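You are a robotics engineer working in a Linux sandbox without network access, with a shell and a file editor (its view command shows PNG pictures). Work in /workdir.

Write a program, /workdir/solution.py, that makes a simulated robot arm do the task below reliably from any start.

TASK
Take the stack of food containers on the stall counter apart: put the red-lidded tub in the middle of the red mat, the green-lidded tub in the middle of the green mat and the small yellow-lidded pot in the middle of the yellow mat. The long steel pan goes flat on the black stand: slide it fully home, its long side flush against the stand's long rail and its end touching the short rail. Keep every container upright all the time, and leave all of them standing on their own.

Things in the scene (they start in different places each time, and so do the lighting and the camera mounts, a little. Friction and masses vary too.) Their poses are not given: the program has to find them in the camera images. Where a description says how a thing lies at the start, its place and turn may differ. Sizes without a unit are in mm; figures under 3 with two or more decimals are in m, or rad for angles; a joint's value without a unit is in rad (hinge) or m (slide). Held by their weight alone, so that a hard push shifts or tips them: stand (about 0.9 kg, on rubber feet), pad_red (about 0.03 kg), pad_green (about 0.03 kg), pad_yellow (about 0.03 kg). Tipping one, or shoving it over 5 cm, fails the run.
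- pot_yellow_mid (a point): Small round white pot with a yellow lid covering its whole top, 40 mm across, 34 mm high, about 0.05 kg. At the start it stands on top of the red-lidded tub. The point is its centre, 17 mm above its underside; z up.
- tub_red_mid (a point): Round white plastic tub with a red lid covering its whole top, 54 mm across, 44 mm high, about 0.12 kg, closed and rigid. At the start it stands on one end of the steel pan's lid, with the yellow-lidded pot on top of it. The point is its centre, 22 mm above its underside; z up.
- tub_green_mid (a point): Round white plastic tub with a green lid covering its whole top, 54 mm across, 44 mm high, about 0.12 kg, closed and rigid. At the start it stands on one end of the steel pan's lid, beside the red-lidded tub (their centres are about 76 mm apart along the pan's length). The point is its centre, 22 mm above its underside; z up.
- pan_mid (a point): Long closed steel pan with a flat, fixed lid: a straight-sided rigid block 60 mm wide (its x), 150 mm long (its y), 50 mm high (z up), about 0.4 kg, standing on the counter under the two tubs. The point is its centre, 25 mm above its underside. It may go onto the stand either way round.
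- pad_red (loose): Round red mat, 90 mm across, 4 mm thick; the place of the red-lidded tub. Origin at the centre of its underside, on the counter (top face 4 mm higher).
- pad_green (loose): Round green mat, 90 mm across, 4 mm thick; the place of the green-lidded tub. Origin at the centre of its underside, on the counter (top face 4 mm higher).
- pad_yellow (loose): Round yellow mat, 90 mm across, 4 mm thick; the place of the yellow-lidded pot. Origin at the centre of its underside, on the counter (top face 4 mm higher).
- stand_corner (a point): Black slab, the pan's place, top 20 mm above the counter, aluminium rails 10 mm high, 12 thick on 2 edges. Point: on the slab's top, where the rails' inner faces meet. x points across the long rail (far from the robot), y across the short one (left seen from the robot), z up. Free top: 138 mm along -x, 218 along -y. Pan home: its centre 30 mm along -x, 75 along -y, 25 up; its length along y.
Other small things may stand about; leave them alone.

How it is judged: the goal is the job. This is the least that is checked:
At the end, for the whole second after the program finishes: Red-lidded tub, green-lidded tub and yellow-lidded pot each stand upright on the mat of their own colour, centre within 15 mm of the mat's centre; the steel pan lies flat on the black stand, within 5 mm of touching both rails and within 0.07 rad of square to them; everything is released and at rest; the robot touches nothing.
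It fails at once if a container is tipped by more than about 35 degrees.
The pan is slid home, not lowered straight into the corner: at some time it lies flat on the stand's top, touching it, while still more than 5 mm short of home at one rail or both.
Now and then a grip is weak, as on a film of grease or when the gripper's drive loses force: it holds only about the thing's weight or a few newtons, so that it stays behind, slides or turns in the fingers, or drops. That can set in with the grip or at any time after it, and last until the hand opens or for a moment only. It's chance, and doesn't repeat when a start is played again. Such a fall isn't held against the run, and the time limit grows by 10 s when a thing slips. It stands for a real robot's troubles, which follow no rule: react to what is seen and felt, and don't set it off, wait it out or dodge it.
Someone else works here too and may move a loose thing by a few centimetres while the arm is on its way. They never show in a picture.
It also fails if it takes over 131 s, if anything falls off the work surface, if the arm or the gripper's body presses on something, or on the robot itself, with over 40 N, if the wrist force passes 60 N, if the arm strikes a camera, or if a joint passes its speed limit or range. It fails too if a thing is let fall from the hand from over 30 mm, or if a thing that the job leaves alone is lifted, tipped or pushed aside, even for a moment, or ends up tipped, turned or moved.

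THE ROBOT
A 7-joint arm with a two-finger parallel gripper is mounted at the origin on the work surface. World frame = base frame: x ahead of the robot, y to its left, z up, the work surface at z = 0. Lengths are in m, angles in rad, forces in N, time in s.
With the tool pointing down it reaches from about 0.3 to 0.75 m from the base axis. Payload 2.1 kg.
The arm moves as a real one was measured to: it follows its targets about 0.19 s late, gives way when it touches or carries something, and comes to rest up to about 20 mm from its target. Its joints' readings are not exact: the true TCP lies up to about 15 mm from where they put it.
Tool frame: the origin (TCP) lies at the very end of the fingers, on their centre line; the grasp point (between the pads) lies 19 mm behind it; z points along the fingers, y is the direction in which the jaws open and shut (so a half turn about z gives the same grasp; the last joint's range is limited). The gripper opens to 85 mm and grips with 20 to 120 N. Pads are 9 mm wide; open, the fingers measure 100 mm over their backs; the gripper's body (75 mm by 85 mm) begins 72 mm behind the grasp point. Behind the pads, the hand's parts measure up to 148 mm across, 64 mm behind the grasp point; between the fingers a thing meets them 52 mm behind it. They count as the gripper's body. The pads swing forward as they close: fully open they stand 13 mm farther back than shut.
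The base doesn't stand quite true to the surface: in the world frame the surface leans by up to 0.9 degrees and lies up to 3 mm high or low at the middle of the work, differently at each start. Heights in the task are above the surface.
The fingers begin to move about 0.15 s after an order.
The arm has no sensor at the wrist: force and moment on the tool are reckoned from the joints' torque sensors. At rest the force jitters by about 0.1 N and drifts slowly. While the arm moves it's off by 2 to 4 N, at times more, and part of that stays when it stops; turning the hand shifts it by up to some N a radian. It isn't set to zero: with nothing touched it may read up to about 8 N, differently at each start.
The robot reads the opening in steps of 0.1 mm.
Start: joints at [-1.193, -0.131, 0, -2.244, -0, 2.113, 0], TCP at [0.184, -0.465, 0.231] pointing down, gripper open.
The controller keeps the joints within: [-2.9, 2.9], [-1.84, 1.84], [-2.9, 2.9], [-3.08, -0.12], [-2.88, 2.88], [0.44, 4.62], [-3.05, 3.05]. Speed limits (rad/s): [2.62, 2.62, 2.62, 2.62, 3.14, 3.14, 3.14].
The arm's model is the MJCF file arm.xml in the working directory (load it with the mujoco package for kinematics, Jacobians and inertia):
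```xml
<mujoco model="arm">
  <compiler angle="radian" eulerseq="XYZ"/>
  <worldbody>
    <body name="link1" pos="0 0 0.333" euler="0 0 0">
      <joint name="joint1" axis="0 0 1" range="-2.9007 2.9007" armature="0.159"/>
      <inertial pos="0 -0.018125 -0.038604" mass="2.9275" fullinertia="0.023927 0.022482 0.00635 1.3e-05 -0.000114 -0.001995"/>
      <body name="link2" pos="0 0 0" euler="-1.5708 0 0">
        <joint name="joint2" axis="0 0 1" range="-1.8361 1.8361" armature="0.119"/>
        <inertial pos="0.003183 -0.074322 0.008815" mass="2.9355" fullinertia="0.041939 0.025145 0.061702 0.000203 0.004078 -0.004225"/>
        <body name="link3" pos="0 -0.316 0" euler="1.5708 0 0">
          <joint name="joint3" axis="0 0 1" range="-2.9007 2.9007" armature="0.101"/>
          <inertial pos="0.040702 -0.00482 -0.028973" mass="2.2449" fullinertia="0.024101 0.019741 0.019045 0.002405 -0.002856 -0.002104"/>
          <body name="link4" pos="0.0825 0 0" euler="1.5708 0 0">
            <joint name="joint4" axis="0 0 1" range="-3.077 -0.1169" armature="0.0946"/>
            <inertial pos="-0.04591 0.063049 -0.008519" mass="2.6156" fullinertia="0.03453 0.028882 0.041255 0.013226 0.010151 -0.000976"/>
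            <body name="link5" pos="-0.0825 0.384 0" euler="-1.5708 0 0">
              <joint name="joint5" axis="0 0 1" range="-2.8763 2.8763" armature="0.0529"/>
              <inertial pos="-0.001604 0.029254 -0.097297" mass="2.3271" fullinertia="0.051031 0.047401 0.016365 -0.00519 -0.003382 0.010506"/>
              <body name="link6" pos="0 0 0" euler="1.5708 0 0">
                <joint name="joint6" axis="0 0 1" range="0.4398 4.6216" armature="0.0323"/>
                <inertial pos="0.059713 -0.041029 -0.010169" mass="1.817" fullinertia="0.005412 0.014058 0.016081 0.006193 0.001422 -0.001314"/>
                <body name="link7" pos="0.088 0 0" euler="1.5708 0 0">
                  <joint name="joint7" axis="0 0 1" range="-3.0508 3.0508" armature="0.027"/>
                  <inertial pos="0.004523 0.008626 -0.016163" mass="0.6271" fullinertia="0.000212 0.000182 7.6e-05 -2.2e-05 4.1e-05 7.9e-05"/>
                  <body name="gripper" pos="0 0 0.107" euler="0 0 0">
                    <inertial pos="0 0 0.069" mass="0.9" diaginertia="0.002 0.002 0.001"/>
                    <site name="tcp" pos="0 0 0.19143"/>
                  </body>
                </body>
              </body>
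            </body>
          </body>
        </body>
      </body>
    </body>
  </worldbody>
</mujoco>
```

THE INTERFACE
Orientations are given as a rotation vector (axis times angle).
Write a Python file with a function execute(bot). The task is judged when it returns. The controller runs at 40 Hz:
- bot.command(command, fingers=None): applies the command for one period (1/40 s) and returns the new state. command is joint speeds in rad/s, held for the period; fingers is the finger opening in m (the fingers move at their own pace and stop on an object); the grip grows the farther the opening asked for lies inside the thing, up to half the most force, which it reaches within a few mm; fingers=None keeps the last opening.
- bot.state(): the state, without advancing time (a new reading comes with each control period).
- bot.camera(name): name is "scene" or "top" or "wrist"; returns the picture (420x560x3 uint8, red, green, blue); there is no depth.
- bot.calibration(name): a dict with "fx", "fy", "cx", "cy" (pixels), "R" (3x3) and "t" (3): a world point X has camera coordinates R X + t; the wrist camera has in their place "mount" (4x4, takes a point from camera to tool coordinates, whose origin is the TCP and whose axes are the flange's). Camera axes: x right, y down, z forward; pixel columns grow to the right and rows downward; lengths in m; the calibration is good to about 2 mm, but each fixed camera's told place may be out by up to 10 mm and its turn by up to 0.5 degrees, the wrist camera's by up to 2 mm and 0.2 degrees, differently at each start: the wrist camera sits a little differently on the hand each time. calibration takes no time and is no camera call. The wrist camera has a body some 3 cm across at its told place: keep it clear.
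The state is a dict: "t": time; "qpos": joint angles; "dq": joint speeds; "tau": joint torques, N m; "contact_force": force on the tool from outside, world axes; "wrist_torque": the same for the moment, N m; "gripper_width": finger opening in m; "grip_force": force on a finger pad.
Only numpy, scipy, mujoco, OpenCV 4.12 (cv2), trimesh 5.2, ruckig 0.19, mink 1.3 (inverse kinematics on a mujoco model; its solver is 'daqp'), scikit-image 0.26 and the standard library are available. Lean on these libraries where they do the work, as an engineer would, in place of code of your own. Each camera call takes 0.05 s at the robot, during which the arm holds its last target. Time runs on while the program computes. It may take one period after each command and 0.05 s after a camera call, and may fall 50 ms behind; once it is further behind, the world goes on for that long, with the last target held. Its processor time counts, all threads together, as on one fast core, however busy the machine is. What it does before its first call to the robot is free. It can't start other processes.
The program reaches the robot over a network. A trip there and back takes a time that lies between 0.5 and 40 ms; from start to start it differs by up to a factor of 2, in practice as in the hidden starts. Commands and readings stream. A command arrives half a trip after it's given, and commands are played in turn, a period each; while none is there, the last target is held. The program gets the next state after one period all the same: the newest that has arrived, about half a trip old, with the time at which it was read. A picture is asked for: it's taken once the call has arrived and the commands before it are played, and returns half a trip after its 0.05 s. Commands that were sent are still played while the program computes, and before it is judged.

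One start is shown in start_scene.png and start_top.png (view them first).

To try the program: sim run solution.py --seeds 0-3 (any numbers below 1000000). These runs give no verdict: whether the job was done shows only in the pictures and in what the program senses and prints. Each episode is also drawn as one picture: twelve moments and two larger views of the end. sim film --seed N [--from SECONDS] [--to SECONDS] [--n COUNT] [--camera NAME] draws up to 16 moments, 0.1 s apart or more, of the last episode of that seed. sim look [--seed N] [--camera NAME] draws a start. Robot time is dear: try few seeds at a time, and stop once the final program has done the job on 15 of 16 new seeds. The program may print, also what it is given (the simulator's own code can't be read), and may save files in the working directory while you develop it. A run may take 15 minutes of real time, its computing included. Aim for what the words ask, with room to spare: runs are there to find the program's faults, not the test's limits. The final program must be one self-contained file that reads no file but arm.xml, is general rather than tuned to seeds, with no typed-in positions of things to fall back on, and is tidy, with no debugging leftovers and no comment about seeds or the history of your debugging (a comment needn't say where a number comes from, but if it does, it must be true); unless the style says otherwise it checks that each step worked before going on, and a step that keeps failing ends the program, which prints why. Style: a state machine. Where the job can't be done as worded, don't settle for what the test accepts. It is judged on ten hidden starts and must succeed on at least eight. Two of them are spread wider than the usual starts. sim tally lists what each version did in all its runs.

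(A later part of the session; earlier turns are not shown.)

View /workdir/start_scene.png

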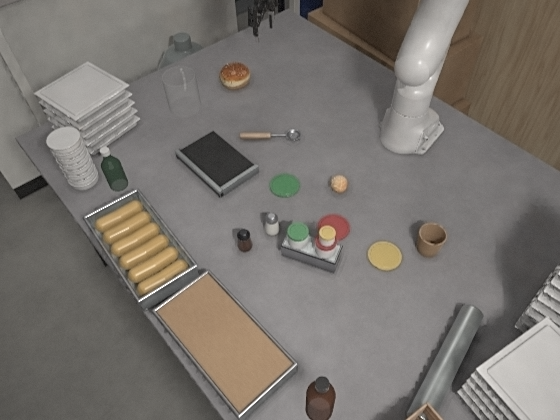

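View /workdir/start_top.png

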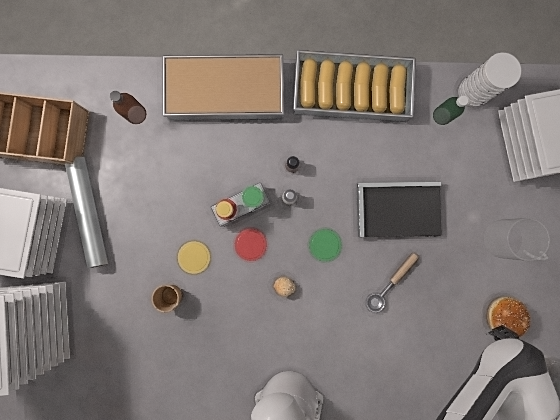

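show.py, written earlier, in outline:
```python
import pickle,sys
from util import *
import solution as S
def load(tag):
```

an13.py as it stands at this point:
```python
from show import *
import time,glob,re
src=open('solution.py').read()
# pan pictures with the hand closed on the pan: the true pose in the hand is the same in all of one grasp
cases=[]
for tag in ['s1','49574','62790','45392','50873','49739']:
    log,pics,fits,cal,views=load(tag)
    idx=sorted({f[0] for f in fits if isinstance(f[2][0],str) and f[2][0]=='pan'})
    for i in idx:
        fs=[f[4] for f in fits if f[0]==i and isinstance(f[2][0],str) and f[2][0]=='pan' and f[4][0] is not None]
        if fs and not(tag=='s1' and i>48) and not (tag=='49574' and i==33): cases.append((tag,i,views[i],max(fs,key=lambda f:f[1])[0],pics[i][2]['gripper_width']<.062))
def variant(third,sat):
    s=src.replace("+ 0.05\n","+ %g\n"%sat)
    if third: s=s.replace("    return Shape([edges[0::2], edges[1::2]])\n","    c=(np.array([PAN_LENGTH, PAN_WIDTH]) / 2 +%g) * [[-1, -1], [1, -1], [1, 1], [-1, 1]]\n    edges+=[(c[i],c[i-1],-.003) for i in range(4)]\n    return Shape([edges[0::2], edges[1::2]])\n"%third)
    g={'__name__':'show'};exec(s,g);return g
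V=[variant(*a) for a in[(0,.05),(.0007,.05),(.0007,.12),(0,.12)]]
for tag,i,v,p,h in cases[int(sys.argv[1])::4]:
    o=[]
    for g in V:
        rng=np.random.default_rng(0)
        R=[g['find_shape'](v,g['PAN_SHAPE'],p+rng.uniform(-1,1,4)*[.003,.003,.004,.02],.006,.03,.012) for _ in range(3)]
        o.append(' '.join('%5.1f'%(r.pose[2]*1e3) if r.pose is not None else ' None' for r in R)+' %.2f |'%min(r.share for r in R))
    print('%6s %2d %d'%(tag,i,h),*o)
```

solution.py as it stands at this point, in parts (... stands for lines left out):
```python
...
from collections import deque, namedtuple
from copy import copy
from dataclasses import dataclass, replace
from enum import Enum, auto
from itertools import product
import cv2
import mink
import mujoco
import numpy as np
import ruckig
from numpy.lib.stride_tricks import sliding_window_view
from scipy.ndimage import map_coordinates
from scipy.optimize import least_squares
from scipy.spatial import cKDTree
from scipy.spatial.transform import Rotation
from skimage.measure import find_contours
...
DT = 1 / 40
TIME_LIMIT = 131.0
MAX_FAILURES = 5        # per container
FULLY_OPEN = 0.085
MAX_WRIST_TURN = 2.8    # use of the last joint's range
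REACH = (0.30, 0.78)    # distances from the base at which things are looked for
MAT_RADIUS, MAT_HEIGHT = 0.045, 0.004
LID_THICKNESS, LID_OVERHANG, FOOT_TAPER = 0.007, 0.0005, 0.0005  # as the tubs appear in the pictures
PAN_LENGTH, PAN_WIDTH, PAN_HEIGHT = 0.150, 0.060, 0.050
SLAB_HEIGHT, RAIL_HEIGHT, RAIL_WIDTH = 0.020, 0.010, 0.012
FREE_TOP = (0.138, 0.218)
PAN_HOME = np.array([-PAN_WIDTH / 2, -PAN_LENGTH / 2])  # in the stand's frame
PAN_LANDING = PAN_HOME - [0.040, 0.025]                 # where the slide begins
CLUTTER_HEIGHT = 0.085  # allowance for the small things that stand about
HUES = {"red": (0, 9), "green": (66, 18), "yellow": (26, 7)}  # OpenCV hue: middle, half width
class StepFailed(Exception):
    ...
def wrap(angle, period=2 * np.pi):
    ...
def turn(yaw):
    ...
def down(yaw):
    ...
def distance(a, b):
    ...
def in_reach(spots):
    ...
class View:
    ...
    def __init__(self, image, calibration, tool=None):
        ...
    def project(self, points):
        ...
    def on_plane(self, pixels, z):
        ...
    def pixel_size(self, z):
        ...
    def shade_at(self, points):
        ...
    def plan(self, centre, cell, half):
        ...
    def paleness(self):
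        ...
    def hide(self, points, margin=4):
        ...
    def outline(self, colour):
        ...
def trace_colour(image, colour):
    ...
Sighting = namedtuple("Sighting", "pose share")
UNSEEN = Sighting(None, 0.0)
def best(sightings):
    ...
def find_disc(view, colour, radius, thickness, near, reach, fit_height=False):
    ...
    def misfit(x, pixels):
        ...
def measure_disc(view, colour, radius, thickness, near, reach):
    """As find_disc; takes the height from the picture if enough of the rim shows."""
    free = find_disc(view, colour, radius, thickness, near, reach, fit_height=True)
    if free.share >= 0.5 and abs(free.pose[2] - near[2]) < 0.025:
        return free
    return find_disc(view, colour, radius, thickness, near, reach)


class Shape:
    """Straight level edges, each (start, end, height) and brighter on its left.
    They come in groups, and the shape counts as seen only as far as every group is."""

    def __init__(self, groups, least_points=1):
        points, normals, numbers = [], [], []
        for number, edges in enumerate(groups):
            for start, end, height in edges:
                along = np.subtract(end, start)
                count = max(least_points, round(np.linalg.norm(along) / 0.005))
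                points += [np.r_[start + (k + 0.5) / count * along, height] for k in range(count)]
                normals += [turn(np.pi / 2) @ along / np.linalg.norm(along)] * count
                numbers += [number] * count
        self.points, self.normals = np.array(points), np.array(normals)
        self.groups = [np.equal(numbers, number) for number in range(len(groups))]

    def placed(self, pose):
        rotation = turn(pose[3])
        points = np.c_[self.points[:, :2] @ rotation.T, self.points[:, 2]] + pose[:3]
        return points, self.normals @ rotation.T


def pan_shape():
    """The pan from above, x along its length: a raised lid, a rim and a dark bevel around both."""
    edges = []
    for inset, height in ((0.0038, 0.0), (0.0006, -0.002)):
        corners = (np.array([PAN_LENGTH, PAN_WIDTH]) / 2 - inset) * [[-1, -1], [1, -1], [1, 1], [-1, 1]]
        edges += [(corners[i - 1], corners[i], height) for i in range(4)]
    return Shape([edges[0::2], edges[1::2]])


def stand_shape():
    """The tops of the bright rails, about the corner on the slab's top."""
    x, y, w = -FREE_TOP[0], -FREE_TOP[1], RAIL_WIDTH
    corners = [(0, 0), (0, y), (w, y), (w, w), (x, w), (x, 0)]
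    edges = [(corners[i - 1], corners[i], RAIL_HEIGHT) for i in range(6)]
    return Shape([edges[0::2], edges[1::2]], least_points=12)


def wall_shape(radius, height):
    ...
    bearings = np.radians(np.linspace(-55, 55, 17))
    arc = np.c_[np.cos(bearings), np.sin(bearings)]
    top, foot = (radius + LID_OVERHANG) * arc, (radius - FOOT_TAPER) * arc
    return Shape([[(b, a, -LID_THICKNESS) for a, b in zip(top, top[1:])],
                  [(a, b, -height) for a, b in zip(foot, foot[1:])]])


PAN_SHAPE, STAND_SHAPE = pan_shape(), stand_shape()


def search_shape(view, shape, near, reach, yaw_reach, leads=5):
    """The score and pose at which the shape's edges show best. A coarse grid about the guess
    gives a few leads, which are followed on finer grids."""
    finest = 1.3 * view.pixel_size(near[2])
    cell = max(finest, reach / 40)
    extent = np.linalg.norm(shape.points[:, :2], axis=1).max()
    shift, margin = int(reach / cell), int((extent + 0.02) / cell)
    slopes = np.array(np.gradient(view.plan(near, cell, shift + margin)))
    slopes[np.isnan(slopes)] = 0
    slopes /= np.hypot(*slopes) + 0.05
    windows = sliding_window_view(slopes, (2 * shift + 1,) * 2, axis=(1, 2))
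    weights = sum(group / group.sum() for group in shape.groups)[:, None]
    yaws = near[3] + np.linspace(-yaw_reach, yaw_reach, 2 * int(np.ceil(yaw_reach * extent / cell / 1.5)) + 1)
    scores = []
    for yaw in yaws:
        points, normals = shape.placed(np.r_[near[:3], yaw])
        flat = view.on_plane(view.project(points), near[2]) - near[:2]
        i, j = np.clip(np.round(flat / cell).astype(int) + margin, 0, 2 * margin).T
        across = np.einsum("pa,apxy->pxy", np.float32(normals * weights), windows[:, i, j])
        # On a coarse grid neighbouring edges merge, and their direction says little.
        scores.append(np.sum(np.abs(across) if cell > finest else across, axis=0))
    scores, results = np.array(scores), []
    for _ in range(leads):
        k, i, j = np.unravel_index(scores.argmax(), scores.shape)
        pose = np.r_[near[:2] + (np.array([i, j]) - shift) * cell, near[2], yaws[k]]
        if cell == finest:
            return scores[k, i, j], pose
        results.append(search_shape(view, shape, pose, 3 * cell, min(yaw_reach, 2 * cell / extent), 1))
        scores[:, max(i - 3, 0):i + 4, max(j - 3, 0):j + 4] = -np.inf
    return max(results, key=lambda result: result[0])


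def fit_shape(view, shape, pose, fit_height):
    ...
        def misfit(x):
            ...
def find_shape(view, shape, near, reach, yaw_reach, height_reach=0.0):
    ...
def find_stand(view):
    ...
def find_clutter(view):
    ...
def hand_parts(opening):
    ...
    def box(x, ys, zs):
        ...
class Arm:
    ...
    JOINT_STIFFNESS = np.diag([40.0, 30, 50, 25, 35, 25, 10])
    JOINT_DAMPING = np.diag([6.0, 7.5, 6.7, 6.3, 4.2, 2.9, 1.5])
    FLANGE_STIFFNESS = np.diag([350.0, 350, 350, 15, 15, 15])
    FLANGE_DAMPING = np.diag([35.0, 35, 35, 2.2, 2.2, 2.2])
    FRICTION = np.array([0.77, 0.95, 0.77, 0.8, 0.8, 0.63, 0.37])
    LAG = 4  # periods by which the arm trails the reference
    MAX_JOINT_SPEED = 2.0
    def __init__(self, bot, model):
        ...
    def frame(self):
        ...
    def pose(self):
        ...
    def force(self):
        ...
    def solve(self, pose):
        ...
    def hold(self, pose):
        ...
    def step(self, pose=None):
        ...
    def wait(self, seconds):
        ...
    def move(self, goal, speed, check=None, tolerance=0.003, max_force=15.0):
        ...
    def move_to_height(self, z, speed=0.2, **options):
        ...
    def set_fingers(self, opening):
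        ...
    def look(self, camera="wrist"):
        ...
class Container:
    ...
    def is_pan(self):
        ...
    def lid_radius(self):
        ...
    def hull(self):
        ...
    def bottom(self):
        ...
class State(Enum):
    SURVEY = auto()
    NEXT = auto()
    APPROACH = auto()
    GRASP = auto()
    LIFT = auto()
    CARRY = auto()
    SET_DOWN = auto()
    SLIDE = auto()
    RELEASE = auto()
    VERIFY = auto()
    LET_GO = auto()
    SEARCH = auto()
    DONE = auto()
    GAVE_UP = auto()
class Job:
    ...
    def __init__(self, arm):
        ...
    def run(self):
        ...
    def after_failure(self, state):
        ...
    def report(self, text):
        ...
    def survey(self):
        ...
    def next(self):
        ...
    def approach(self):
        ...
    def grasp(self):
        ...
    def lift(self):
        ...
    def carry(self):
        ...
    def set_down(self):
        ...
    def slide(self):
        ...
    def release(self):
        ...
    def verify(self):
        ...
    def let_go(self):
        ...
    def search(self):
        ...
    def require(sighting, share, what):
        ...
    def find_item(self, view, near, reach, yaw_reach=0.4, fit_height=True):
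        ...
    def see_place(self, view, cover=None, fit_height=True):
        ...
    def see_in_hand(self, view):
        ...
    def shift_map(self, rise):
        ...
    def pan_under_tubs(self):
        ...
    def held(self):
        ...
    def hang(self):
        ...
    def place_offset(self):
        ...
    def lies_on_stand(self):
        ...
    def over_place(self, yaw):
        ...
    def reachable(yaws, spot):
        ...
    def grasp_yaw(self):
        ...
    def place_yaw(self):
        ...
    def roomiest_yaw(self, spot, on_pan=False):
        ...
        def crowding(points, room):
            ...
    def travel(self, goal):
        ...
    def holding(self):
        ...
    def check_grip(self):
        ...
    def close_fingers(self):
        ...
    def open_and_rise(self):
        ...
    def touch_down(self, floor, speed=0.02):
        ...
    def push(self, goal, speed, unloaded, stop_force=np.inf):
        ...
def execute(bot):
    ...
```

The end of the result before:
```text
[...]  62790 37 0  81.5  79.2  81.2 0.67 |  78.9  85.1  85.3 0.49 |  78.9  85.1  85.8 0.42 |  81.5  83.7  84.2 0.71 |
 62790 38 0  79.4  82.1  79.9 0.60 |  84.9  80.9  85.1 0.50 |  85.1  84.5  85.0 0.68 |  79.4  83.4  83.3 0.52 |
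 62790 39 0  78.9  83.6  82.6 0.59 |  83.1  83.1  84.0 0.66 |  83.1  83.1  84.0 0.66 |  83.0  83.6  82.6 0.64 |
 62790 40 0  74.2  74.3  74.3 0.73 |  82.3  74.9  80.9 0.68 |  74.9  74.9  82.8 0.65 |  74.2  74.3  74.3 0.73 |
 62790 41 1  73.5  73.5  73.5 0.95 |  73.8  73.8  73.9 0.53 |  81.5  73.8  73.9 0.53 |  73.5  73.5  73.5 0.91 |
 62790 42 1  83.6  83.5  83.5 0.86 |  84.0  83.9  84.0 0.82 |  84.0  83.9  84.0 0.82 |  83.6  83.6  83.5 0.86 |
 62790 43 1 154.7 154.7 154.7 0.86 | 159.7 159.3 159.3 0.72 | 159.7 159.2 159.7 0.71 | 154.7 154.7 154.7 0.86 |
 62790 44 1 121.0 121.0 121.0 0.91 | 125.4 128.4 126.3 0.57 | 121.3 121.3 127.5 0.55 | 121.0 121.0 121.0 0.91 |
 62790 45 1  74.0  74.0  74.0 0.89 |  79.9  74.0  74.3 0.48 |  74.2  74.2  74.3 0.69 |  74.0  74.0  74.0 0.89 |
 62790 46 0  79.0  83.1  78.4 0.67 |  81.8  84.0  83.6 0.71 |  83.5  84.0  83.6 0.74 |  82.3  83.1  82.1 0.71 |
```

```bash
cd /workdir; python - <<'E'
s=open('an13.py').read()
a=s.index("for tag,i,v,p,h in cases[int")
s=s[:a]+'''Z={'s1':(52,75),'49574':(53.3,72.5),'62790':(53.2,74),'45392':(54,68.5),'50873':(55,76),'49739':(51.5,77)}
for tag,i,v,p,h in cases[int(sys.argv[1])::4]:
    if h: continue
    p=p.copy();p[2]=Z[tag][int(p[2]>.063)]/1e3
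    o=[]
    for g in V[:3]:
        rng=np.random.default_rng(0)
        R=[g['find_shape'](v,g['PAN_SHAPE'],p+rng.uniform(-1,1,4)*[.02,.02,.002,.15],.06,.4) for _ in range(3)]
        o.append(' '.join('%4.1f,%4.1f'%tuple((r.pose-p)[:2]@S.turn(p[3])*1e3) if r.pose is not None else ' None' for r in R)+' %.2f |'%min(r.share for r in R))
    print('%6s %2d %d'%(tag,i,p[2]>.063),*o)
'''
open('an14.py','w').write(s)
E
for k in 0 1 2 3; do OMP_NUM_THREADS=1 python an14.py $k > o$k & done; wait; sort o0 o1 o2 o3
```

```text
    s1 44 0 -0.2, 0.2  0.2, 0.4  0.4, 0.5 0.55 |  0.0, 0.2  0.2, 0.4  0.4, 0.5 0.49 |  0.0, 0.2  0.2, 0.4  0.4, 0.5 0.49 |
    s1 45 0  0.5, 0.0  0.5, 0.3  0.7, 0.3 0.52 |  0.6, 0.1  0.5, 0.3  0.7, 0.4 0.50 |  0.6, 0.1  0.5, 0.3  0.7, 0.4 0.51 |
    s1 46 0 -0.5,-0.4 -0.5, 0.2 -0.5, 0.3 0.66 | -0.5, 0.5 -0.5, 0.2 -0.6, 0.3 0.53 | -0.5, 0.7 -0.5, 0.2 -0.6, 0.3 0.47 |
 45392 26 0 -1.5, 0.4 -3.4, 0.3 -3.5, 0.3 0.30 | -0.5, 0.5 -3.2, 0.4 -3.1, 0.3 0.66 | -0.5, 0.5 -3.2, 0.4 -3.1, 0.3 0.66 |
 45392 27 0 -3.0, 0.0 -3.0, 0.0 -3.1,-0.0 0.50 |  0.0, 0.2 -3.0, 0.1 -2.9, 0.0 0.57 |  0.0, 0.3 -3.0, 0.1 -2.9, 0.0 0.57 |
 45392 28 0 -0.0, 0.7  0.1, 0.9  0.1, 0.7 0.50 |  0.2, 1.0  0.2, 0.9  0.3, 0.8 0.51 |  0.1, 1.0  0.2, 0.9  0.3, 0.8 0.49 |
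 45392 31 0 -1.7, 0.0 -3.3,-0.2 -2.5,-0.1 0.25 | -1.9, 0.8 -2.6, 0.7 -2.7, 0.7 0.50 | -1.9, 0.8 -2.6, 0.7 -2.7, 0.7 0.50 |
 45392 32 0 -3.0, 0.3 -3.0, 0.3 -3.1, 0.2 0.70 | -0.4, 0.4 -2.9, 0.3 -2.9, 0.2 0.65 | -0.4, 0.4 -2.9, 0.3 -2.9, 0.2 0.65 |
 45392 33 0 -3.0, 0.1 -3.1,-0.0 -3.2,-0.1 0.50 | -0.0, 0.2 -3.0, 0.0 -2.9,-0.0 0.58 | -0.0, 0.2 -3.0, 0.0 -2.9,-0.0 0.57 |
 45392 34 0  0.1, 1.0  0.1, 0.8  0.2, 0.6 0.50 |  0.2, 1.1  0.3, 0.8  0.3, 0.7 0.48 |  0.2, 1.0  0.3, 0.8  0.3, 0.7 0.48 |
 45392 41 1  0.2,-0.0 -2.6, 0.0 -2.8, 0.0 0.47 | -0.4, 0.1 -2.5,-0.0 -2.5,-0.0 0.41 | -2.6, 0.0 -2.5,-0.0 -2.6,-0.0 0.51 |
 49574 26 0  1.8,-1.1  1.9,-0.9  1.9,-0.9 0.70 |  1.8,-1.2  1.6,-1.0  1.7,-0.9 0.68 |  1.8,-1.2  1.6,-1.0  1.7,-0.9 0.68 |
 49574 27 0 -0.5,-0.3 -0.3,-0.1 -0.4,-0.0 0.55 | -0.5,-0.3 -0.5,-0.2 -0.6,-0.1 0.53 | -3.5,-0.3 -0.5,-0.2 -0.6,-0.1 0.63 |
 49574 28 0 -0.1, 0.2 -0.0,-0.0 -0.0, 0.1 0.56 | -0.2, 0.0 -0.1,-0.1 -0.1,-0.0 0.52 | -0.2, 0.0 -0.1,-0.1 -0.1,-0.0 0.52 |
 49574 34 1  1.6, 1.3 -1.9, 1.4 -1.6, 1.4 0.52 |  1.6, 1.4  1.3, 1.4  1.1, 1.4 0.57 |  1.6, 1.5  1.3, 1.4  1.1, 1.4 0.57 |
 49739 25 0  0.3, 0.2 -0.4, 0.1 -0.5,-0.1 0.43 |  2.4, 0.3 -0.2, 0.1 -0.2,-0.0 0.50 |  0.0, 0.3 -0.2, 0.1 -0.2,-0.0 0.68 |
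 49739 26 0 -2.6, 0.1 -2.9,-0.2 -2.8,-0.2 0.51 |  0.3, 0.1 -2.8,-0.1 -2.6,-0.2 0.66 |  0.3, 0.1 -2.8,-0.1 -2.6,-0.2 0.66 |
 49739 27 0 -2.5, 0.0 -2.8,-0.1 -2.8,-0.2 0.59 |  0.2, 0.1 -2.7,-0.1 -2.6,-0.1 0.56 |  0.2, 0.1 -2.7,-0.1 -2.6,-0.2 0.56 |
 49739 28 0 -0.0,-0.0  0.0,-0.2  0.1,-0.4 0.58 |  0.0, 0.2  0.1,-0.2  0.1,-0.3 0.47 |  0.0, 0.2  0.1,-0.2  0.1,-0.3 0.47 |
 49739 34 1  3.1,-0.2  2.7, 0.0  2.8, 0.1 0.47 |  2.7,-0.1  2.2, 0.0  2.2, 0.1 0.53 |  2.7,-0.1  2.2, 0.0  2.2, 0.1 0.53 |
 50873 25 0  3.3, 0.3  3.1, 0.1  0.4, 0.1 0.50 |  3.3, 0.4  3.0, 0.2  2.6, 0.1 0.53 |  3.3, 0.4  3.0, 0.2  2.6, 0.1 0.53 |
 50873 26 0  0.5,-0.3  0.3, 0.0  0.1,-0.0 0.50 |  0.4, 0.2  0.1, 0.1 -0.2, 0.0 0.41 |  0.4, 0.2  0.1, 0.1 -0.2, 0.0 0.41 |
 50873 27 0 -0.0,-0.9 -0.0, 0.1  3.3,-0.1 0.55 |  0.1,-0.9  0.1, 0.1  0.1,-0.0 0.62 |  0.1,-0.9  0.1, 0.1  0.1,-0.0 0.62 |
 50873 34 1  0.2,-0.1 -0.1,-0.0 -0.2, 0.0 0.44 |  0.1,-0.1 -0.4,-0.1 -0.8,-0.1 0.41 |  0.1,-0.1 -0.4,-0.1 -0.9,-0.0 0.31 |
 62790 28 0  0.4, 0.0 -0.0,-0.0 -0.1,-0.0 0.75 |  0.3,-0.0  0.1,-0.1  0.0,-0.1 0.66 |  0.3,-0.0  0.1,-0.1  0.1,-0.1 0.66 |
 62790 29 0  0.2, 0.2 -0.1, 0.1 -0.0, 0.0 0.64 |  0.0, 0.2 -0.1, 0.0 -0.0,-0.0 0.59 |  0.0, 0.2 -0.1, 0.0 -0.0,-0.0 0.59 |
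 62790 30 0 -0.0,-0.1  0.0, 0.1 -0.0,-0.0 0.63 | -0.1,-0.1 -0.0, 0.1  0.0, 0.0 0.60 | -0.0,-0.2 -0.0, 0.1  0.0, 0.0 0.60 |
 62790 37 1  0.1,-0.0 -0.0,-0.0  0.0,-0.0 0.49 | -1.5,-0.0 -1.6,-0.1  3.0,-0.1 0.28 | -1.5,-0.0 -1.6,-0.1 -0.5,-0.1 0.28 |
 62790 38 1  0.1, 1.3  0.4, 1.1  0.5, 0.9 0.48 | -0.4, 1.3  3.2, 1.0  3.3, 0.8 0.34 | -0.4, 1.3 -0.0, 1.0 -0.1, 0.9 0.34 |
 62790 39 1  0.2, 2.4  0.4, 2.1  0.8, 2.0 0.48 | -0.2, 2.4 -0.1, 2.1  6.2, 1.9 0.32 | -0.2, 2.4 -0.1, 2.1  6.2, 1.9 0.32 |
 62790 40 1  0.1, 3.1  0.1, 2.6  0.0, 2.5 0.68 | -0.4, 3.3 -0.3, 2.7 -0.3, 2.5 0.66 | -0.4, 3.3 -0.3, 2.7 -0.3, 2.5 0.66 |
 62790 46 1  3.5,-0.0  0.1,-0.0  3.6,-0.0 0.44 |  0.1, 0.0  0.1,-0.1 -0.0,-0.1 0.52 |  0.1, 0.0  0.1,-0.1 -0.0,-0.1 0.52 |
```

```bash
cd /workdir; python - <<'E'
s=open('solution.py').read()
def block(a,b,new):
    global s
    i=s.index(a);j=s.index(b,i);s=s[:i]+new+s[j:]
block("def pan_shape","def stand_shape",'''def pan_shape():
    """The pan from above, x along its length: a raised lid, a rim and a dark bevel around both.
    The end at +x is left out but for a short piece, since the wrist camera sees it at a slant."""
    ends, sides = [((PAN_LENGTH / 2 - 0.003, -0.01), (PAN_LENGTH / 2 - 0.003, 0.01), 0.0)], []
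    for inset, height in ((0.0038, 0.0), (0.0006, -0.002)):
        x, y = PAN_LENGTH / 2 - inset, PAN_WIDTH / 2 - inset
        ends.append(((-x, y), (-x, -y), height))
        sides += [((-x, -y), (x, -y), height), ((x, y), (-x, y), height)]
    return Shape([ends, sides])


''')
open('solution.py','w').write(s)
s=open('an14.py').read()
s=s.replace("    o=[]\n    for g in V[:3]","    p[3]=np.arctan2(*(p[:2]-v.origin[:2])[::-1])+S.wrap(p[3]-np.arctan2(*(p[:2]-v.origin[:2])[::-1]),np.pi);o=[]\n    for g in V[:3]")
s=s.replace("V=[variant(*a) for a in[(0,.05),(.0007,.05),(.0007,.12),(0,.12)]]","V=[variant(0,a) for a in (.02,.05,.12)]")
open('an14.py','w').write(s)
E
for k in 0 1 2 3; do OMP_NUM_THREADS=1 python an14.py $k > o$k & done; wait; sort o0 o1 o2 o3
```

```text
    s1 44 0 -0.1,-0.2 -0.2,-0.4 -0.4,-0.5 0.81 | -0.1,-0.2 -0.3,-0.4 -0.4,-0.5 0.81 | -0.1,-0.2 -0.3,-0.4 -0.4,-0.5 0.81 |
    s1 45 0 -0.7,-0.0 -0.6,-0.3 -0.6,-0.3 0.85 | -0.7,-0.0 -0.6,-0.3 -0.6,-0.3 0.85 | -0.7,-0.0 -0.6,-0.3 -0.6,-0.3 0.85 |
    s1 46 0  0.5, 0.4  0.5,-0.2  0.5,-0.3 0.66 |  0.5, 0.4  0.5,-0.2  0.5,-0.3 0.66 |  0.5, 0.5  0.5,-0.2  0.5,-0.3 0.62 |
 45392 26 0 -0.5, 0.4 -3.4, 0.3 -3.5, 0.3 0.50 | -0.5, 0.4 -3.4, 0.3 -3.5, 0.3 0.50 | -0.5, 0.4 -3.4, 0.3 -3.5, 0.3 0.50 |
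 45392 27 0 -3.1, 0.1 -3.0, 0.0 -3.1,-0.0 0.74 | -3.1, 0.1 -3.0, 0.0 -3.1,-0.0 0.74 | -3.1, 0.1 -3.0, 0.0 -3.1,-0.0 0.74 |
 45392 28 0 -0.0, 0.7  0.1, 0.9  0.1, 0.7 0.50 | -0.0, 0.7  0.1, 0.9  0.1, 0.7 0.50 | -0.0, 0.7  0.1, 0.9  0.1, 0.7 0.50 |
 45392 31 0 -0.4, 0.3 -0.3,-0.3 -0.2, 0.1 0.42 | -0.4, 0.3 -0.3,-0.3 -0.3,-0.9 0.38 | -0.4, 0.3 -0.3,-0.3 -3.3, 0.5 0.42 |
 45392 32 0 -3.1, 0.3 -3.1, 0.3 -3.2, 0.2 0.71 | -3.1, 0.3 -3.1, 0.3 -3.1, 0.2 0.71 | -3.1, 0.3 -3.2, 0.3 -3.1, 0.2 0.76 |
 45392 33 0 -3.1, 0.1 -3.1,-0.0 -3.1,-0.1 0.74 | -3.1, 0.1 -3.1,-0.0 -3.1,-0.1 0.74 | -3.1, 0.1 -3.1,-0.0 -3.1,-0.1 0.74 |
 45392 34 0  0.1, 1.0  0.1, 0.8  0.2, 0.6 0.50 |  0.1, 1.0  0.1, 0.8  0.2, 0.6 0.50 |  0.1, 1.0  0.1, 0.8  0.2, 0.6 0.50 |
 45392 41 1  0.2,-0.0 -2.7, 0.0 -2.7, 0.0 0.62 |  0.2,-0.0 -2.7, 0.0 -2.7, 0.0 0.62 |  0.2,-0.0 -2.7, 0.0 -2.7, 0.0 0.62 |
 49574 26 0 -1.8, 1.1 -1.9, 0.9 -2.0, 0.9 0.84 | -1.8, 1.1 -1.9, 0.9 -2.0, 0.9 0.84 | -1.8, 1.1 -1.9, 0.9 -2.0, 0.9 0.84 |
 49574 27 0  0.3, 0.3  0.4, 0.1  0.4, 0.0 0.85 |  0.3, 0.3  0.4, 0.1  0.4, 0.0 0.85 |  0.3, 0.2  0.4, 0.1  0.4, 0.0 0.85 |
 49574 28 0  0.1,-0.2  0.0, 0.0  0.0,-0.1 0.54 |  0.1,-0.1  0.0, 0.0  0.0,-0.1 0.49 |  0.1,-0.2  0.0, 0.0  0.0,-0.1 0.55 |
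 49574 34 1 -2.3, 1.5 -2.2, 1.5 -2.2, 1.5 0.68 | -2.3, 1.5 -2.2, 1.5 -2.2, 1.5 0.65 | -2.3, 1.5 -2.2, 1.5 -2.2, 1.4 0.65 |
 49739 25 0 -0.2, 0.2 -0.4, 0.1 -0.5,-0.0 0.72 | -0.2, 0.2 -0.4, 0.1 -0.5, 0.0 0.72 | -0.2, 0.3 -0.4, 0.1 -0.5,-0.0 0.73 |
 49739 26 0 -2.9, 0.1 -2.8,-0.1 -2.9,-0.2 0.85 | -2.9, 0.1 -2.8,-0.1 -2.9,-0.3 0.85 | -2.9, 0.1 -2.8,-0.1 -2.9,-0.2 0.85 |
 49739 27 0 -2.8, 0.0 -2.8,-0.1 -2.9,-0.2 0.85 | -2.8, 0.0 -2.8,-0.1 -2.9,-0.2 0.85 | -2.8, 0.0 -2.8,-0.1 -2.9,-0.2 0.85 |
 49739 28 0 -0.0,-0.0  0.0,-0.2  0.1,-0.4 0.58 | -0.0,-0.0  0.0,-0.2  0.1,-0.4 0.58 | -0.0,-0.0  0.0,-0.2  0.1,-0.4 0.58 |
 49739 34 1  2.9,-0.2  2.9, 0.0  2.9, 0.0 0.46 |  2.9,-0.2  2.9, 0.0  2.9, 0.1 0.46 |  2.9,-0.2  2.9, 0.0  2.9, 0.1 0.46 |
 50873 25 0  3.4, 0.5  3.1, 0.2  3.0, 0.1 0.47 |  3.4, 0.5  3.1, 0.2  3.0, 0.1 0.48 |  3.4, 0.3  3.0, 0.2  3.0, 0.1 0.46 |
 50873 26 0  0.4,-0.0  0.1, 0.0  0.1,-0.0 0.46 |  0.4,-0.0  0.1, 0.0  0.1,-0.0 0.46 |  0.4,-0.0  0.1, 0.0  0.1,-0.0 0.46 |
 50873 27 0 -0.0,-0.9 -0.0, 0.1  0.0,-0.1 0.56 | -0.0,-0.9 -0.0, 0.1  0.0,-0.1 0.56 | -0.0,-0.9 -0.0, 0.1  3.3,-0.1 0.55 |
 50873 34 1  0.2,-0.2  0.1,-0.0  0.1, 0.0 0.46 |  0.2,-0.1  0.1,-0.0  0.1, 0.0 0.46 |  0.2,-0.1  0.1,-0.0  0.1, 0.0 0.46 |
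 62790 28 0  0.2, 0.0  0.0, 0.0 -0.1,-0.0 0.85 |  0.2, 0.0  0.0, 0.0 -0.1,-0.0 0.85 |  0.2, 0.0  0.0, 0.0 -0.1,-0.0 0.85 |
 62790 29 0 -0.0, 0.2 -0.0, 0.1 -0.1, 0.0 0.85 | -0.0, 0.2 -0.0, 0.1 -0.1, 0.0 0.85 |  0.0, 0.2 -0.1, 0.1 -0.1, 0.0 0.85 |
 62790 30 0 -0.0,-0.0  0.0, 0.1 -0.0,-0.0 0.67 | -0.0,-0.2  0.0, 0.1 -0.0,-0.0 0.63 | -0.0,-0.2  0.0, 0.1  0.0, 0.0 0.63 |
 62790 37 1 -0.3, 0.0 -0.2,-0.0 -0.2,-0.0 0.81 | -0.3, 0.0 -0.2,-0.0 -0.2,-0.0 0.81 | -0.3, 0.0 -0.2,-0.0 -0.2,-0.0 0.81 |
 62790 38 1  0.0, 1.3  0.1, 1.1  0.0, 0.9 0.81 |  0.0, 1.3  0.2, 1.1  0.0, 0.9 0.81 |  0.0, 1.3  0.2, 1.1  0.0, 0.9 0.81 |
 62790 39 1  0.2, 2.4  0.3, 2.1  0.1, 2.0 0.81 |  0.2, 2.4  0.1, 2.1  0.1, 2.0 0.77 |  0.2, 2.4  0.1, 2.1  0.1, 2.0 0.77 |
 62790 40 1  0.1, 3.1  0.1, 2.6  0.0, 2.5 0.68 |  0.1, 3.1  0.0, 2.6  0.0, 2.5 0.68 |  0.1, 3.1  0.0, 2.6  0.0, 2.5 0.68 |
 62790 46 1 -0.2,-0.0 -0.2,-0.0 -0.2,-0.0 0.85 | -0.2,-0.0 -0.2,-0.0 -0.2,-0.0 0.85 | -0.2, 0.0 -0.2,-0.0 -0.2,-0.0 0.85 |
```

```bash
cd /workdir; cat > an15.py <<'E'
from show import *
out=[]
for tag,i in [('50873',26),('50873',34),('45392',41),('49739',34),('49574',34),('62790',46)]:
    log,pics,fits,cal,views=load(tag);v=views[i]
    p=max([f[4] for f in fits if f[0]==i and isinstance(f[2][0],str) and f[2][0]=='pan'],key=lambda f:f[1])[0].copy()
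    b=np.arctan2(*(p[:2]-v.origin[:2])[::-1]);p[3]=b+S.wrap(p[3]-b,np.pi)
    r=S.find_shape(v,S.PAN_SHAPE,p,.006,.03);P=v.project(S.PAN_SHAPE.placed(r.pose)[0]);x=int(P[:,0].max()-75);y=int(P[:,1].min()-25)
    im=cv2.resize(v.image[y:y+70,x:x+100,::-1],None,fx=6,fy=6,interpolation=cv2.INTER_CUBIC)
    for q in P: cv2.circle(im,tuple(((q-[x,y]+.5)*6).astype(int).tolist()),2,(255,0,255),-1)
    out.append(im)
mont(out,3)
E
python an15.py
```

View /workdir/m.png

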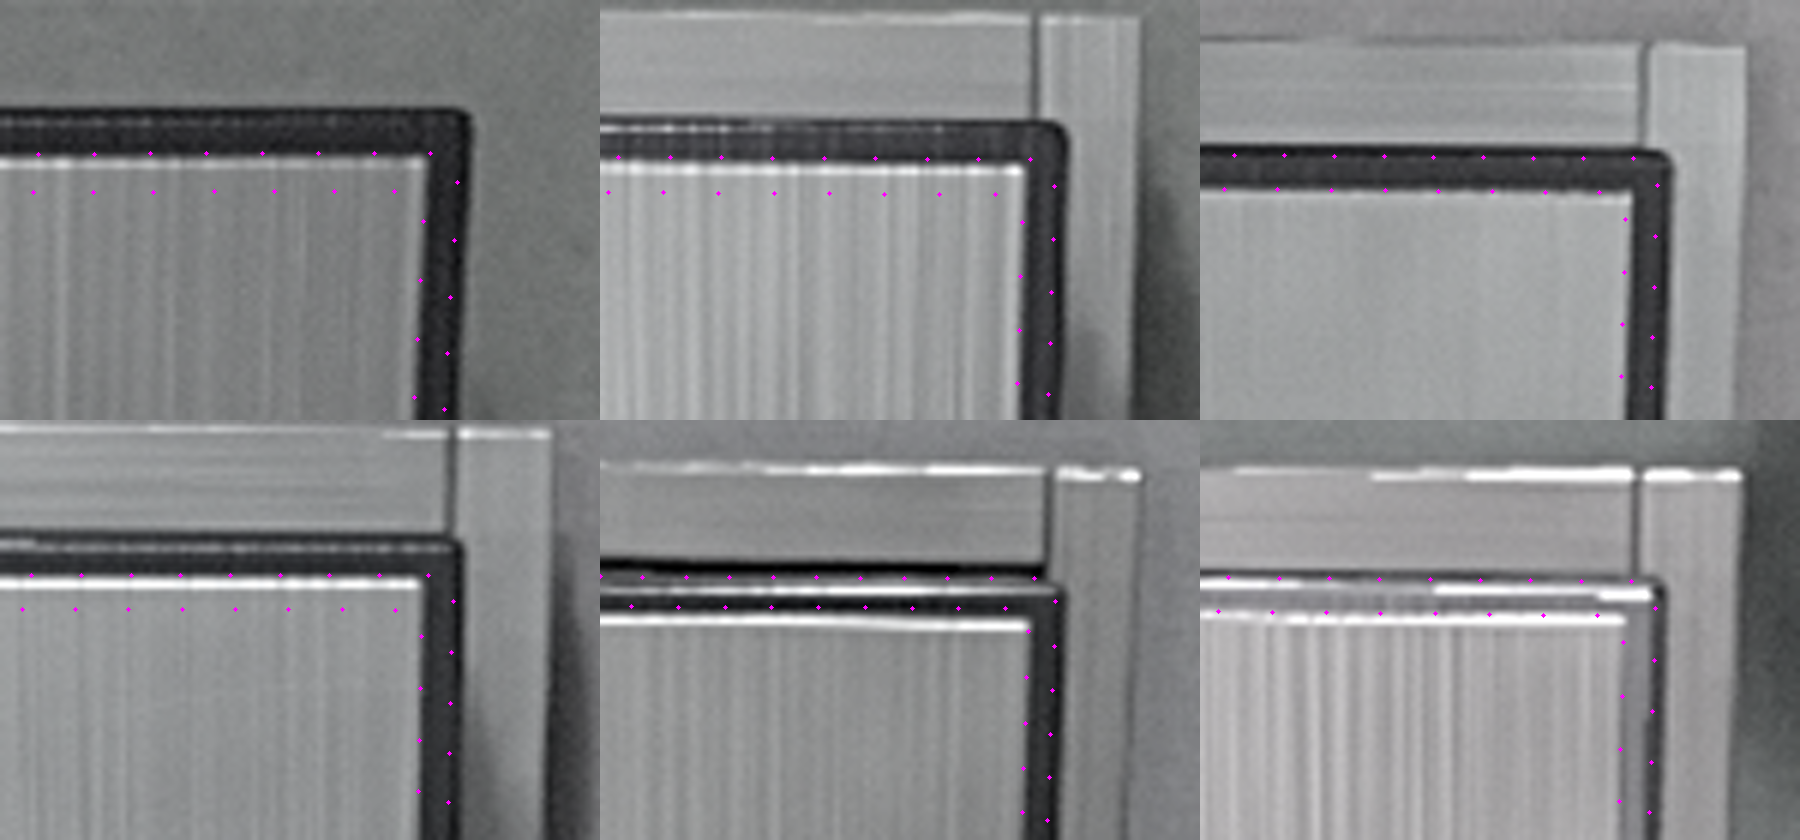

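```bash
cd /workdir; python - <<'E'
s=open('solution.py').read()
def rep(a,b):
    global s
    assert s.count(a)==1,a
    s=s.replace(a,b)
def block(a,b,new):
    global s
    i=s.index(a);j=s.index(b,i);s=s[:i]+new+s[j:]
rep('''    """Straight level edges, each (start, end, height) and brighter on its left.
    They come in groups, and the shape counts as seen only as far as every group is."""

    def __init__(self, groups, least_points=1):''','''    """Groups of edges, as points and normals; a shape is seen only as far as every group is."""

    def __init__(self, groups):''')
rep("for start, end, height in edges:","for start, end, height, count in edges:")
rep("                count = max(least_points, round(np.linalg.norm(along) / 0.005))\n","")
rep("class Shape:",'''# A straight level edge, brighter on its left, and the number of points it is probed at.
Edge = namedtuple("Edge", "start end height count")


class Shape:''')
block("    ends, sides = [((PAN","PAN_SHAPE, STAND_SHAPE =",'''    far = PAN_LENGTH / 2 - 0.003
    ends, sides = [Edge((far, -0.01), (far, 0.01), 0.0, 4)], []
    for inset, height, count in ((0.0038, 0.0, 14), (0.0006, -0.002, 9)):
        x, y = PAN_LENGTH / 2 - inset, PAN_WIDTH / 2 - inset
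        ends.append(Edge((-x, y), (-x, -y), height, count))
        sides += [Edge((-x, -y), (x, -y), height, 2 * count), Edge((x, y), (-x, y), height, 2 * count)]
    return Shape([ends, sides])


def stand_shape():
    """The tops of the bright rails, about the corner on the slab's top."""
    x, y, w = -FREE_TOP[0], -FREE_TOP[1], RAIL_WIDTH
    corners = [(0, 0), (0, y), (w, y), (w, w), (x, w), (x, 0)]
    edges = [Edge(corners[i - 1], corners[i], RAIL_HEIGHT, count)
             for i, count in enumerate((28, 44, 12, 44, 28, 12))]
    return Shape([edges[0::2], edges[1::2]])


def wall_shape(radius, height):
    """The top and the foot of a tub's white wall, on the side that x points to."""
    bearings = np.radians(np.linspace(-55, 55, 17))
    arc = np.c_[np.cos(bearings), np.sin(bearings)]
    top, foot = (radius + LID_OVERHANG) * arc, (radius - FOOT_TAPER) * arc
    return Shape([[Edge(b, a, -LID_THICKNESS, 1) for a, b in zip(top, top[1:])],
                  [Edge(a, b, -height, 1) for a, b in zip(foot, foot[1:])]])


''')
rep("np.abs(across) if cell > finest else across,","np.abs(across) if cell > finest else np.maximum(across, 0),")
rep("finest = 1.3 *","finest = 1.1 *")
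open('solution.py','w').write(s)
E
for k in 0 1 2 3; do OMP_NUM_THREADS=1 python an14.py $k > o$k & done; wait; sort o0 o1 o2 o3;  OMP_NUM_THREADS=1 python an11.py 2>&1| grep -E ' [hH] |^\[' | cut -c1-170
```

```text
    s1 44 0 -3.5,-0.1 -0.2,-0.4 -0.4,-0.5 0.74 | -3.5,-0.1 -3.7,-0.4 -0.4,-0.5 0.74 | -3.5,-0.1 -3.7,-0.4 -3.8,-0.4 0.74 |
    s1 45 0 -0.6,-0.0 -0.5,-0.3 -0.5,-0.3 0.85 | -3.9, 0.0 -0.5,-0.3 -0.6,-0.3 0.78 | -3.9, 0.0 -3.9,-0.2 -3.9,-0.3 0.78 |
    s1 46 0  0.6, 0.4  0.6,-0.2  0.6,-0.3 0.64 | -2.7, 0.0 -2.8,-0.2 -2.7,-0.3 0.57 | -2.7, 0.0 -2.8,-0.2 -2.7,-0.3 0.57 |
 45392 26 0 -3.4, 0.4 -3.5, 0.4 -3.5, 0.3 0.66 | -3.4, 0.4 -3.5, 0.4 -3.5, 0.3 0.68 | -3.4, 0.4 -3.4, 0.4 -3.5, 0.3 0.68 |
 45392 27 0 -3.0, 0.2 -3.0, 0.1 -3.0,-0.0 0.80 | -3.0, 0.2 -3.0, 0.1 -3.0,-0.0 0.80 | -3.0, 0.2 -3.0, 0.1 -3.0,-0.0 0.80 |
 45392 28 0  0.1, 0.7  0.1, 0.9  0.1, 0.8 0.49 |  0.1, 0.7  0.1, 0.9  0.1, 0.8 0.49 |  0.1, 0.6  0.1, 0.9  0.1, 0.8 0.49 |
 45392 31 0 -3.2, 1.2 -3.0, 0.8 -3.1, 0.6 0.48 | -3.2, 1.2 -3.0, 0.8 -3.2, 0.7 0.48 | -3.0, 0.7 -3.2, 0.6 -3.3, 0.6 0.52 |
 45392 32 0 -3.1, 0.4 -3.2, 0.3 -3.2, 0.2 0.80 | -3.1, 0.4 -3.2, 0.3 -3.2, 0.2 0.80 | -3.1, 0.4 -3.1, 0.3 -3.2, 0.2 0.80 |
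 45392 33 0 -3.1, 0.1 -3.1, 0.0 -3.1,-0.1 0.82 | -3.1, 0.1 -3.1, 0.0 -3.1,-0.1 0.82 | -3.1, 0.1 -3.1, 0.0 -3.1,-0.1 0.82 |
 45392 34 0  0.1, 1.0  0.2, 0.8  0.2, 0.6 0.47 |  0.1, 1.0  0.2, 0.8  0.2, 0.6 0.47 |  0.1, 1.0  0.2, 0.8  0.2, 0.6 0.50 |
 45392 41 1 -2.9, 0.0 -2.9, 0.1 -2.8, 0.1 0.85 | -2.9, 0.0 -2.9, 0.1 -2.8, 0.1 0.85 | -2.9, 0.0 -2.9, 0.1 -2.8, 0.1 0.85 |
 49574 26 0 -1.9, 1.1 -2.0, 0.9 -2.0, 0.9 0.85 | -1.9, 1.1 -2.0, 0.9 -2.0, 0.9 0.85 | -1.9, 1.1 -2.0, 0.9 -2.0, 0.9 0.85 |
 49574 27 0  0.3, 0.3  0.4, 0.1  0.4, 0.0 0.85 |  0.3, 0.3  0.4, 0.1  0.4,-0.0 0.85 |  0.3, 0.3  0.4, 0.1  0.4, 0.0 0.85 |
 49574 28 0  0.1, 0.7  0.1, 0.0  0.0,-0.1 0.51 |  0.1,-0.0  0.1, 0.0  0.1,-0.0 0.46 |  0.1,-0.0  0.1,-0.0  0.1,-0.0 0.46 |
 49574 34 1 -2.1, 1.5 -2.0, 1.5 -2.2, 1.5 0.70 | -2.1, 1.5 -2.0, 1.5 -2.2, 1.5 0.70 | -2.1, 1.5 -2.0, 1.5 -2.2, 1.5 0.73 |
 49739 25 0 -0.3, 0.2 -0.5, 0.0 -0.6,-0.1 0.77 | -0.3, 0.2 -0.5, 0.0 -0.6,-0.1 0.77 | -0.3, 0.2 -0.5, 0.0 -0.6,-0.1 0.77 |
 49739 26 0 -2.9, 0.0 -2.9,-0.2 -2.9,-0.2 0.85 | -2.9, 0.0 -2.9,-0.2 -2.9,-0.2 0.85 | -2.9, 0.0 -2.9,-0.2 -2.9,-0.2 0.85 |
 49739 27 0 -2.8, 0.0 -2.8,-0.1 -2.9,-0.2 0.85 | -2.8,-0.0 -2.8,-0.1 -2.9,-0.2 0.85 | -2.8,-0.0 -2.8,-0.1 -2.9,-0.2 0.85 |
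 49739 28 0  0.0,-0.1  0.1,-0.3  0.1,-0.4 0.44 |  0.0,-0.1  0.1,-0.3  0.1,-0.4 0.44 |  0.0,-0.1  0.1,-0.3  0.1,-0.4 0.44 |
 49739 34 1 -0.2,-0.1 -0.2, 0.0 -0.2, 0.0 0.81 | -0.2,-0.1 -0.2, 0.0 -0.2, 0.1 0.81 | -0.2,-0.1 -0.2, 0.0 -0.2, 0.0 0.81 |
 50873 25 0  0.1, 0.3  0.0, 0.1  0.1, 0.0 0.67 |  0.1, 0.3  0.0, 0.1  0.1, 0.0 0.67 |  0.1, 0.3  0.0, 0.1  0.1, 0.0 0.67 |
 50873 26 0 -2.9,-0.1 -2.8, 0.0 -2.8,-0.0 0.58 | -2.9,-0.1 -2.8, 0.0 -2.8,-0.0 0.58 | -2.9,-0.1 -2.9, 0.0 -2.8,-0.0 0.58 |
 50873 27 0 -0.0,-0.8  0.0, 0.1  0.0,-0.1 0.56 | -0.0,-0.8  0.0, 0.1  0.0,-0.1 0.56 | -0.0,-0.8  0.0, 0.1  0.0,-0.1 0.56 |
 50873 34 1 -3.0,-0.0 -3.0, 0.0 -2.9, 0.0 0.67 | -3.0,-0.0 -3.0, 0.0 -2.9, 0.0 0.67 | -3.0,-0.0 -3.0,-0.0 -2.9, 0.0 0.67 |
 62790 28 0  0.2, 0.1  0.0, 0.0 -0.1, 0.0 0.85 |  0.2, 0.1  0.0, 0.0 -0.1, 0.0 0.85 |  0.3, 0.1  0.0, 0.0 -0.1, 0.0 0.85 |
 62790 29 0  0.0, 0.2 -0.0, 0.1 -0.1, 0.0 0.85 | -0.0, 0.3 -0.0, 0.1 -0.1, 0.0 0.85 |  0.0, 0.3 -0.0, 0.1 -0.1, 0.0 0.85 |
 62790 30 0  0.1, 0.7  0.0, 0.1  0.0, 0.0 0.73 |  0.1, 0.7  0.0, 0.1  0.0, 0.0 0.73 |  0.1, 0.7  0.0, 0.1  0.0, 0.0 0.73 |
 62790 37 1 -0.2, 0.0 -0.1, 0.0 -0.1,-0.0 0.81 | -0.2, 0.0 -0.1, 0.0 -0.1,-0.0 0.81 | -0.2, 0.0 -0.1, 0.0 -0.1,-0.0 0.81 |
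 62790 38 1  0.1, 1.3  0.2, 1.1  0.1, 1.0 0.81 |  0.1, 1.3  0.2, 1.1  0.1, 1.0 0.81 |  0.1, 1.3  0.2, 1.1  0.1, 1.0 0.81 |
 62790 39 1  0.2, 2.4  0.3, 2.1  0.2, 2.0 0.78 |  0.2, 2.4  0.3, 2.1  0.2, 2.0 0.78 |  0.2, 2.4  0.3, 2.1  0.2, 2.0 0.78 |
 62790 40 1  0.1, 3.1  0.1, 2.6  0.1, 2.5 0.83 |  0.1, 3.1  0.1, 2.6  0.1, 2.5 0.83 |  0.2, 3.1  0.2, 2.6  0.1, 2.5 0.83 |
 62790 46 1 -0.3, 0.0 -0.2,-0.0 -0.2,-0.0 0.85 | -0.3, 0.0 -0.2,-0.0 -0.2,-0.1 0.85 | -0.3, 0.0 -0.2,-0.0 -0.2,-0.1 0.85 |
s1 47 h [-5.5  0.6 29.9  4.7] 0.52 [-5.5  0.6 29.9  4.5] 0.52 0.12s
s1 48 h [-5.5  0.6 29.9  3.9] 0.57 [-5.5  0.6 29.8  3.8] 0.52 0.11s
s1 49 H [-2.1  0.7 30.4  5.2] 0.96 [-2.2  0.6 30.5  5. ] 0.96 ST [601.4 400.1  24.5 134.5] 1.00 0.31s 0.12s
s1 50 H [-2.2  0.6 30.5  4.8] 0.91 [-2.2  0.6 30.5  4.6] 0.96 ST [601.2 399.9  23.4 134.4] 0.98 0.30s 0.11s
s1 52 H [-2.2  0.4 30.8  3.6] 0.91 [-2.2  0.4 30.8  3.7] 0.91 ST [605.2 382.9  17.7 138.4] 0.11 0.42s 0.12s
s1 54 H [-1.7  0.3 27.6  0.1] 0.96 [-1.7  0.3 27.6  0.2] 0.96 ST [606.7 370.6  17.8 140.5] 0.00 0.56s 0.12s
49574 29 h [-0.2  1.3 31.9 -1.6] 0.96 [-0.2  1.3 31.9 -1.7] 0.96 0.12s
49574 31 H [-0.8  1.3 32.   0.1] 1.00 [-0.8  1.3 32.1 -0.2] 0.98 ST [665.4 227.6  22.7 107.6] 1.00 0.31s 0.13s
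49574 32 H [-0.8  1.3 32.  -0.1] 1.00 [-0.8  1.4 32.   0. ] 1.00 ST [664.9 229.5  22.3 111.2] 1.00 0.37s 0.13s
49574 33 H [-0.7  1.3 20.7 -0.1] 0.98 [-0.7  1.3 20.7 -0.2] 0.98 ST [664.3 230.9  22.7 114.9] 1.00 0.51s 0.11s
62790 40 h [-1.4  2.6 22.  -0.8] 0.83 [-1.4  2.6 22.1 -0.6] 0.83 0.14s
62790 42 H [-1.2 -0.3 27.9  1.2] 0.82 [-1.2 -0.3 27.9  1. ] 0.82 ST [ 622.1 -153.5   17.4  138.7] 0.93 0.50s 0.13s
62790 43 H [-1.3  2.2 26.4 -4.9] 0.65 [-1.2  1.9 20.4 -0.6] 0.90 ST [ 625.3 -155.3   25.7  129.4] 1.00 0.35s 0.13s
62790 44 H [-1.2  2.  20.2  1.5] 0.91 [-1.2  2.  20.1  1.5] 0.91 ST [ 625.4 -154.4   24.2  135.7] 0.99 0.39s 0.14s
62790 45 H [-1.4  2.  17.1 -0.2] 0.95 [-1.4  2.  17.1 -0.5] 0.95 ST [ 625.6 -153.2   24.2  136.6] 0.97 0.52s 0.13s
```

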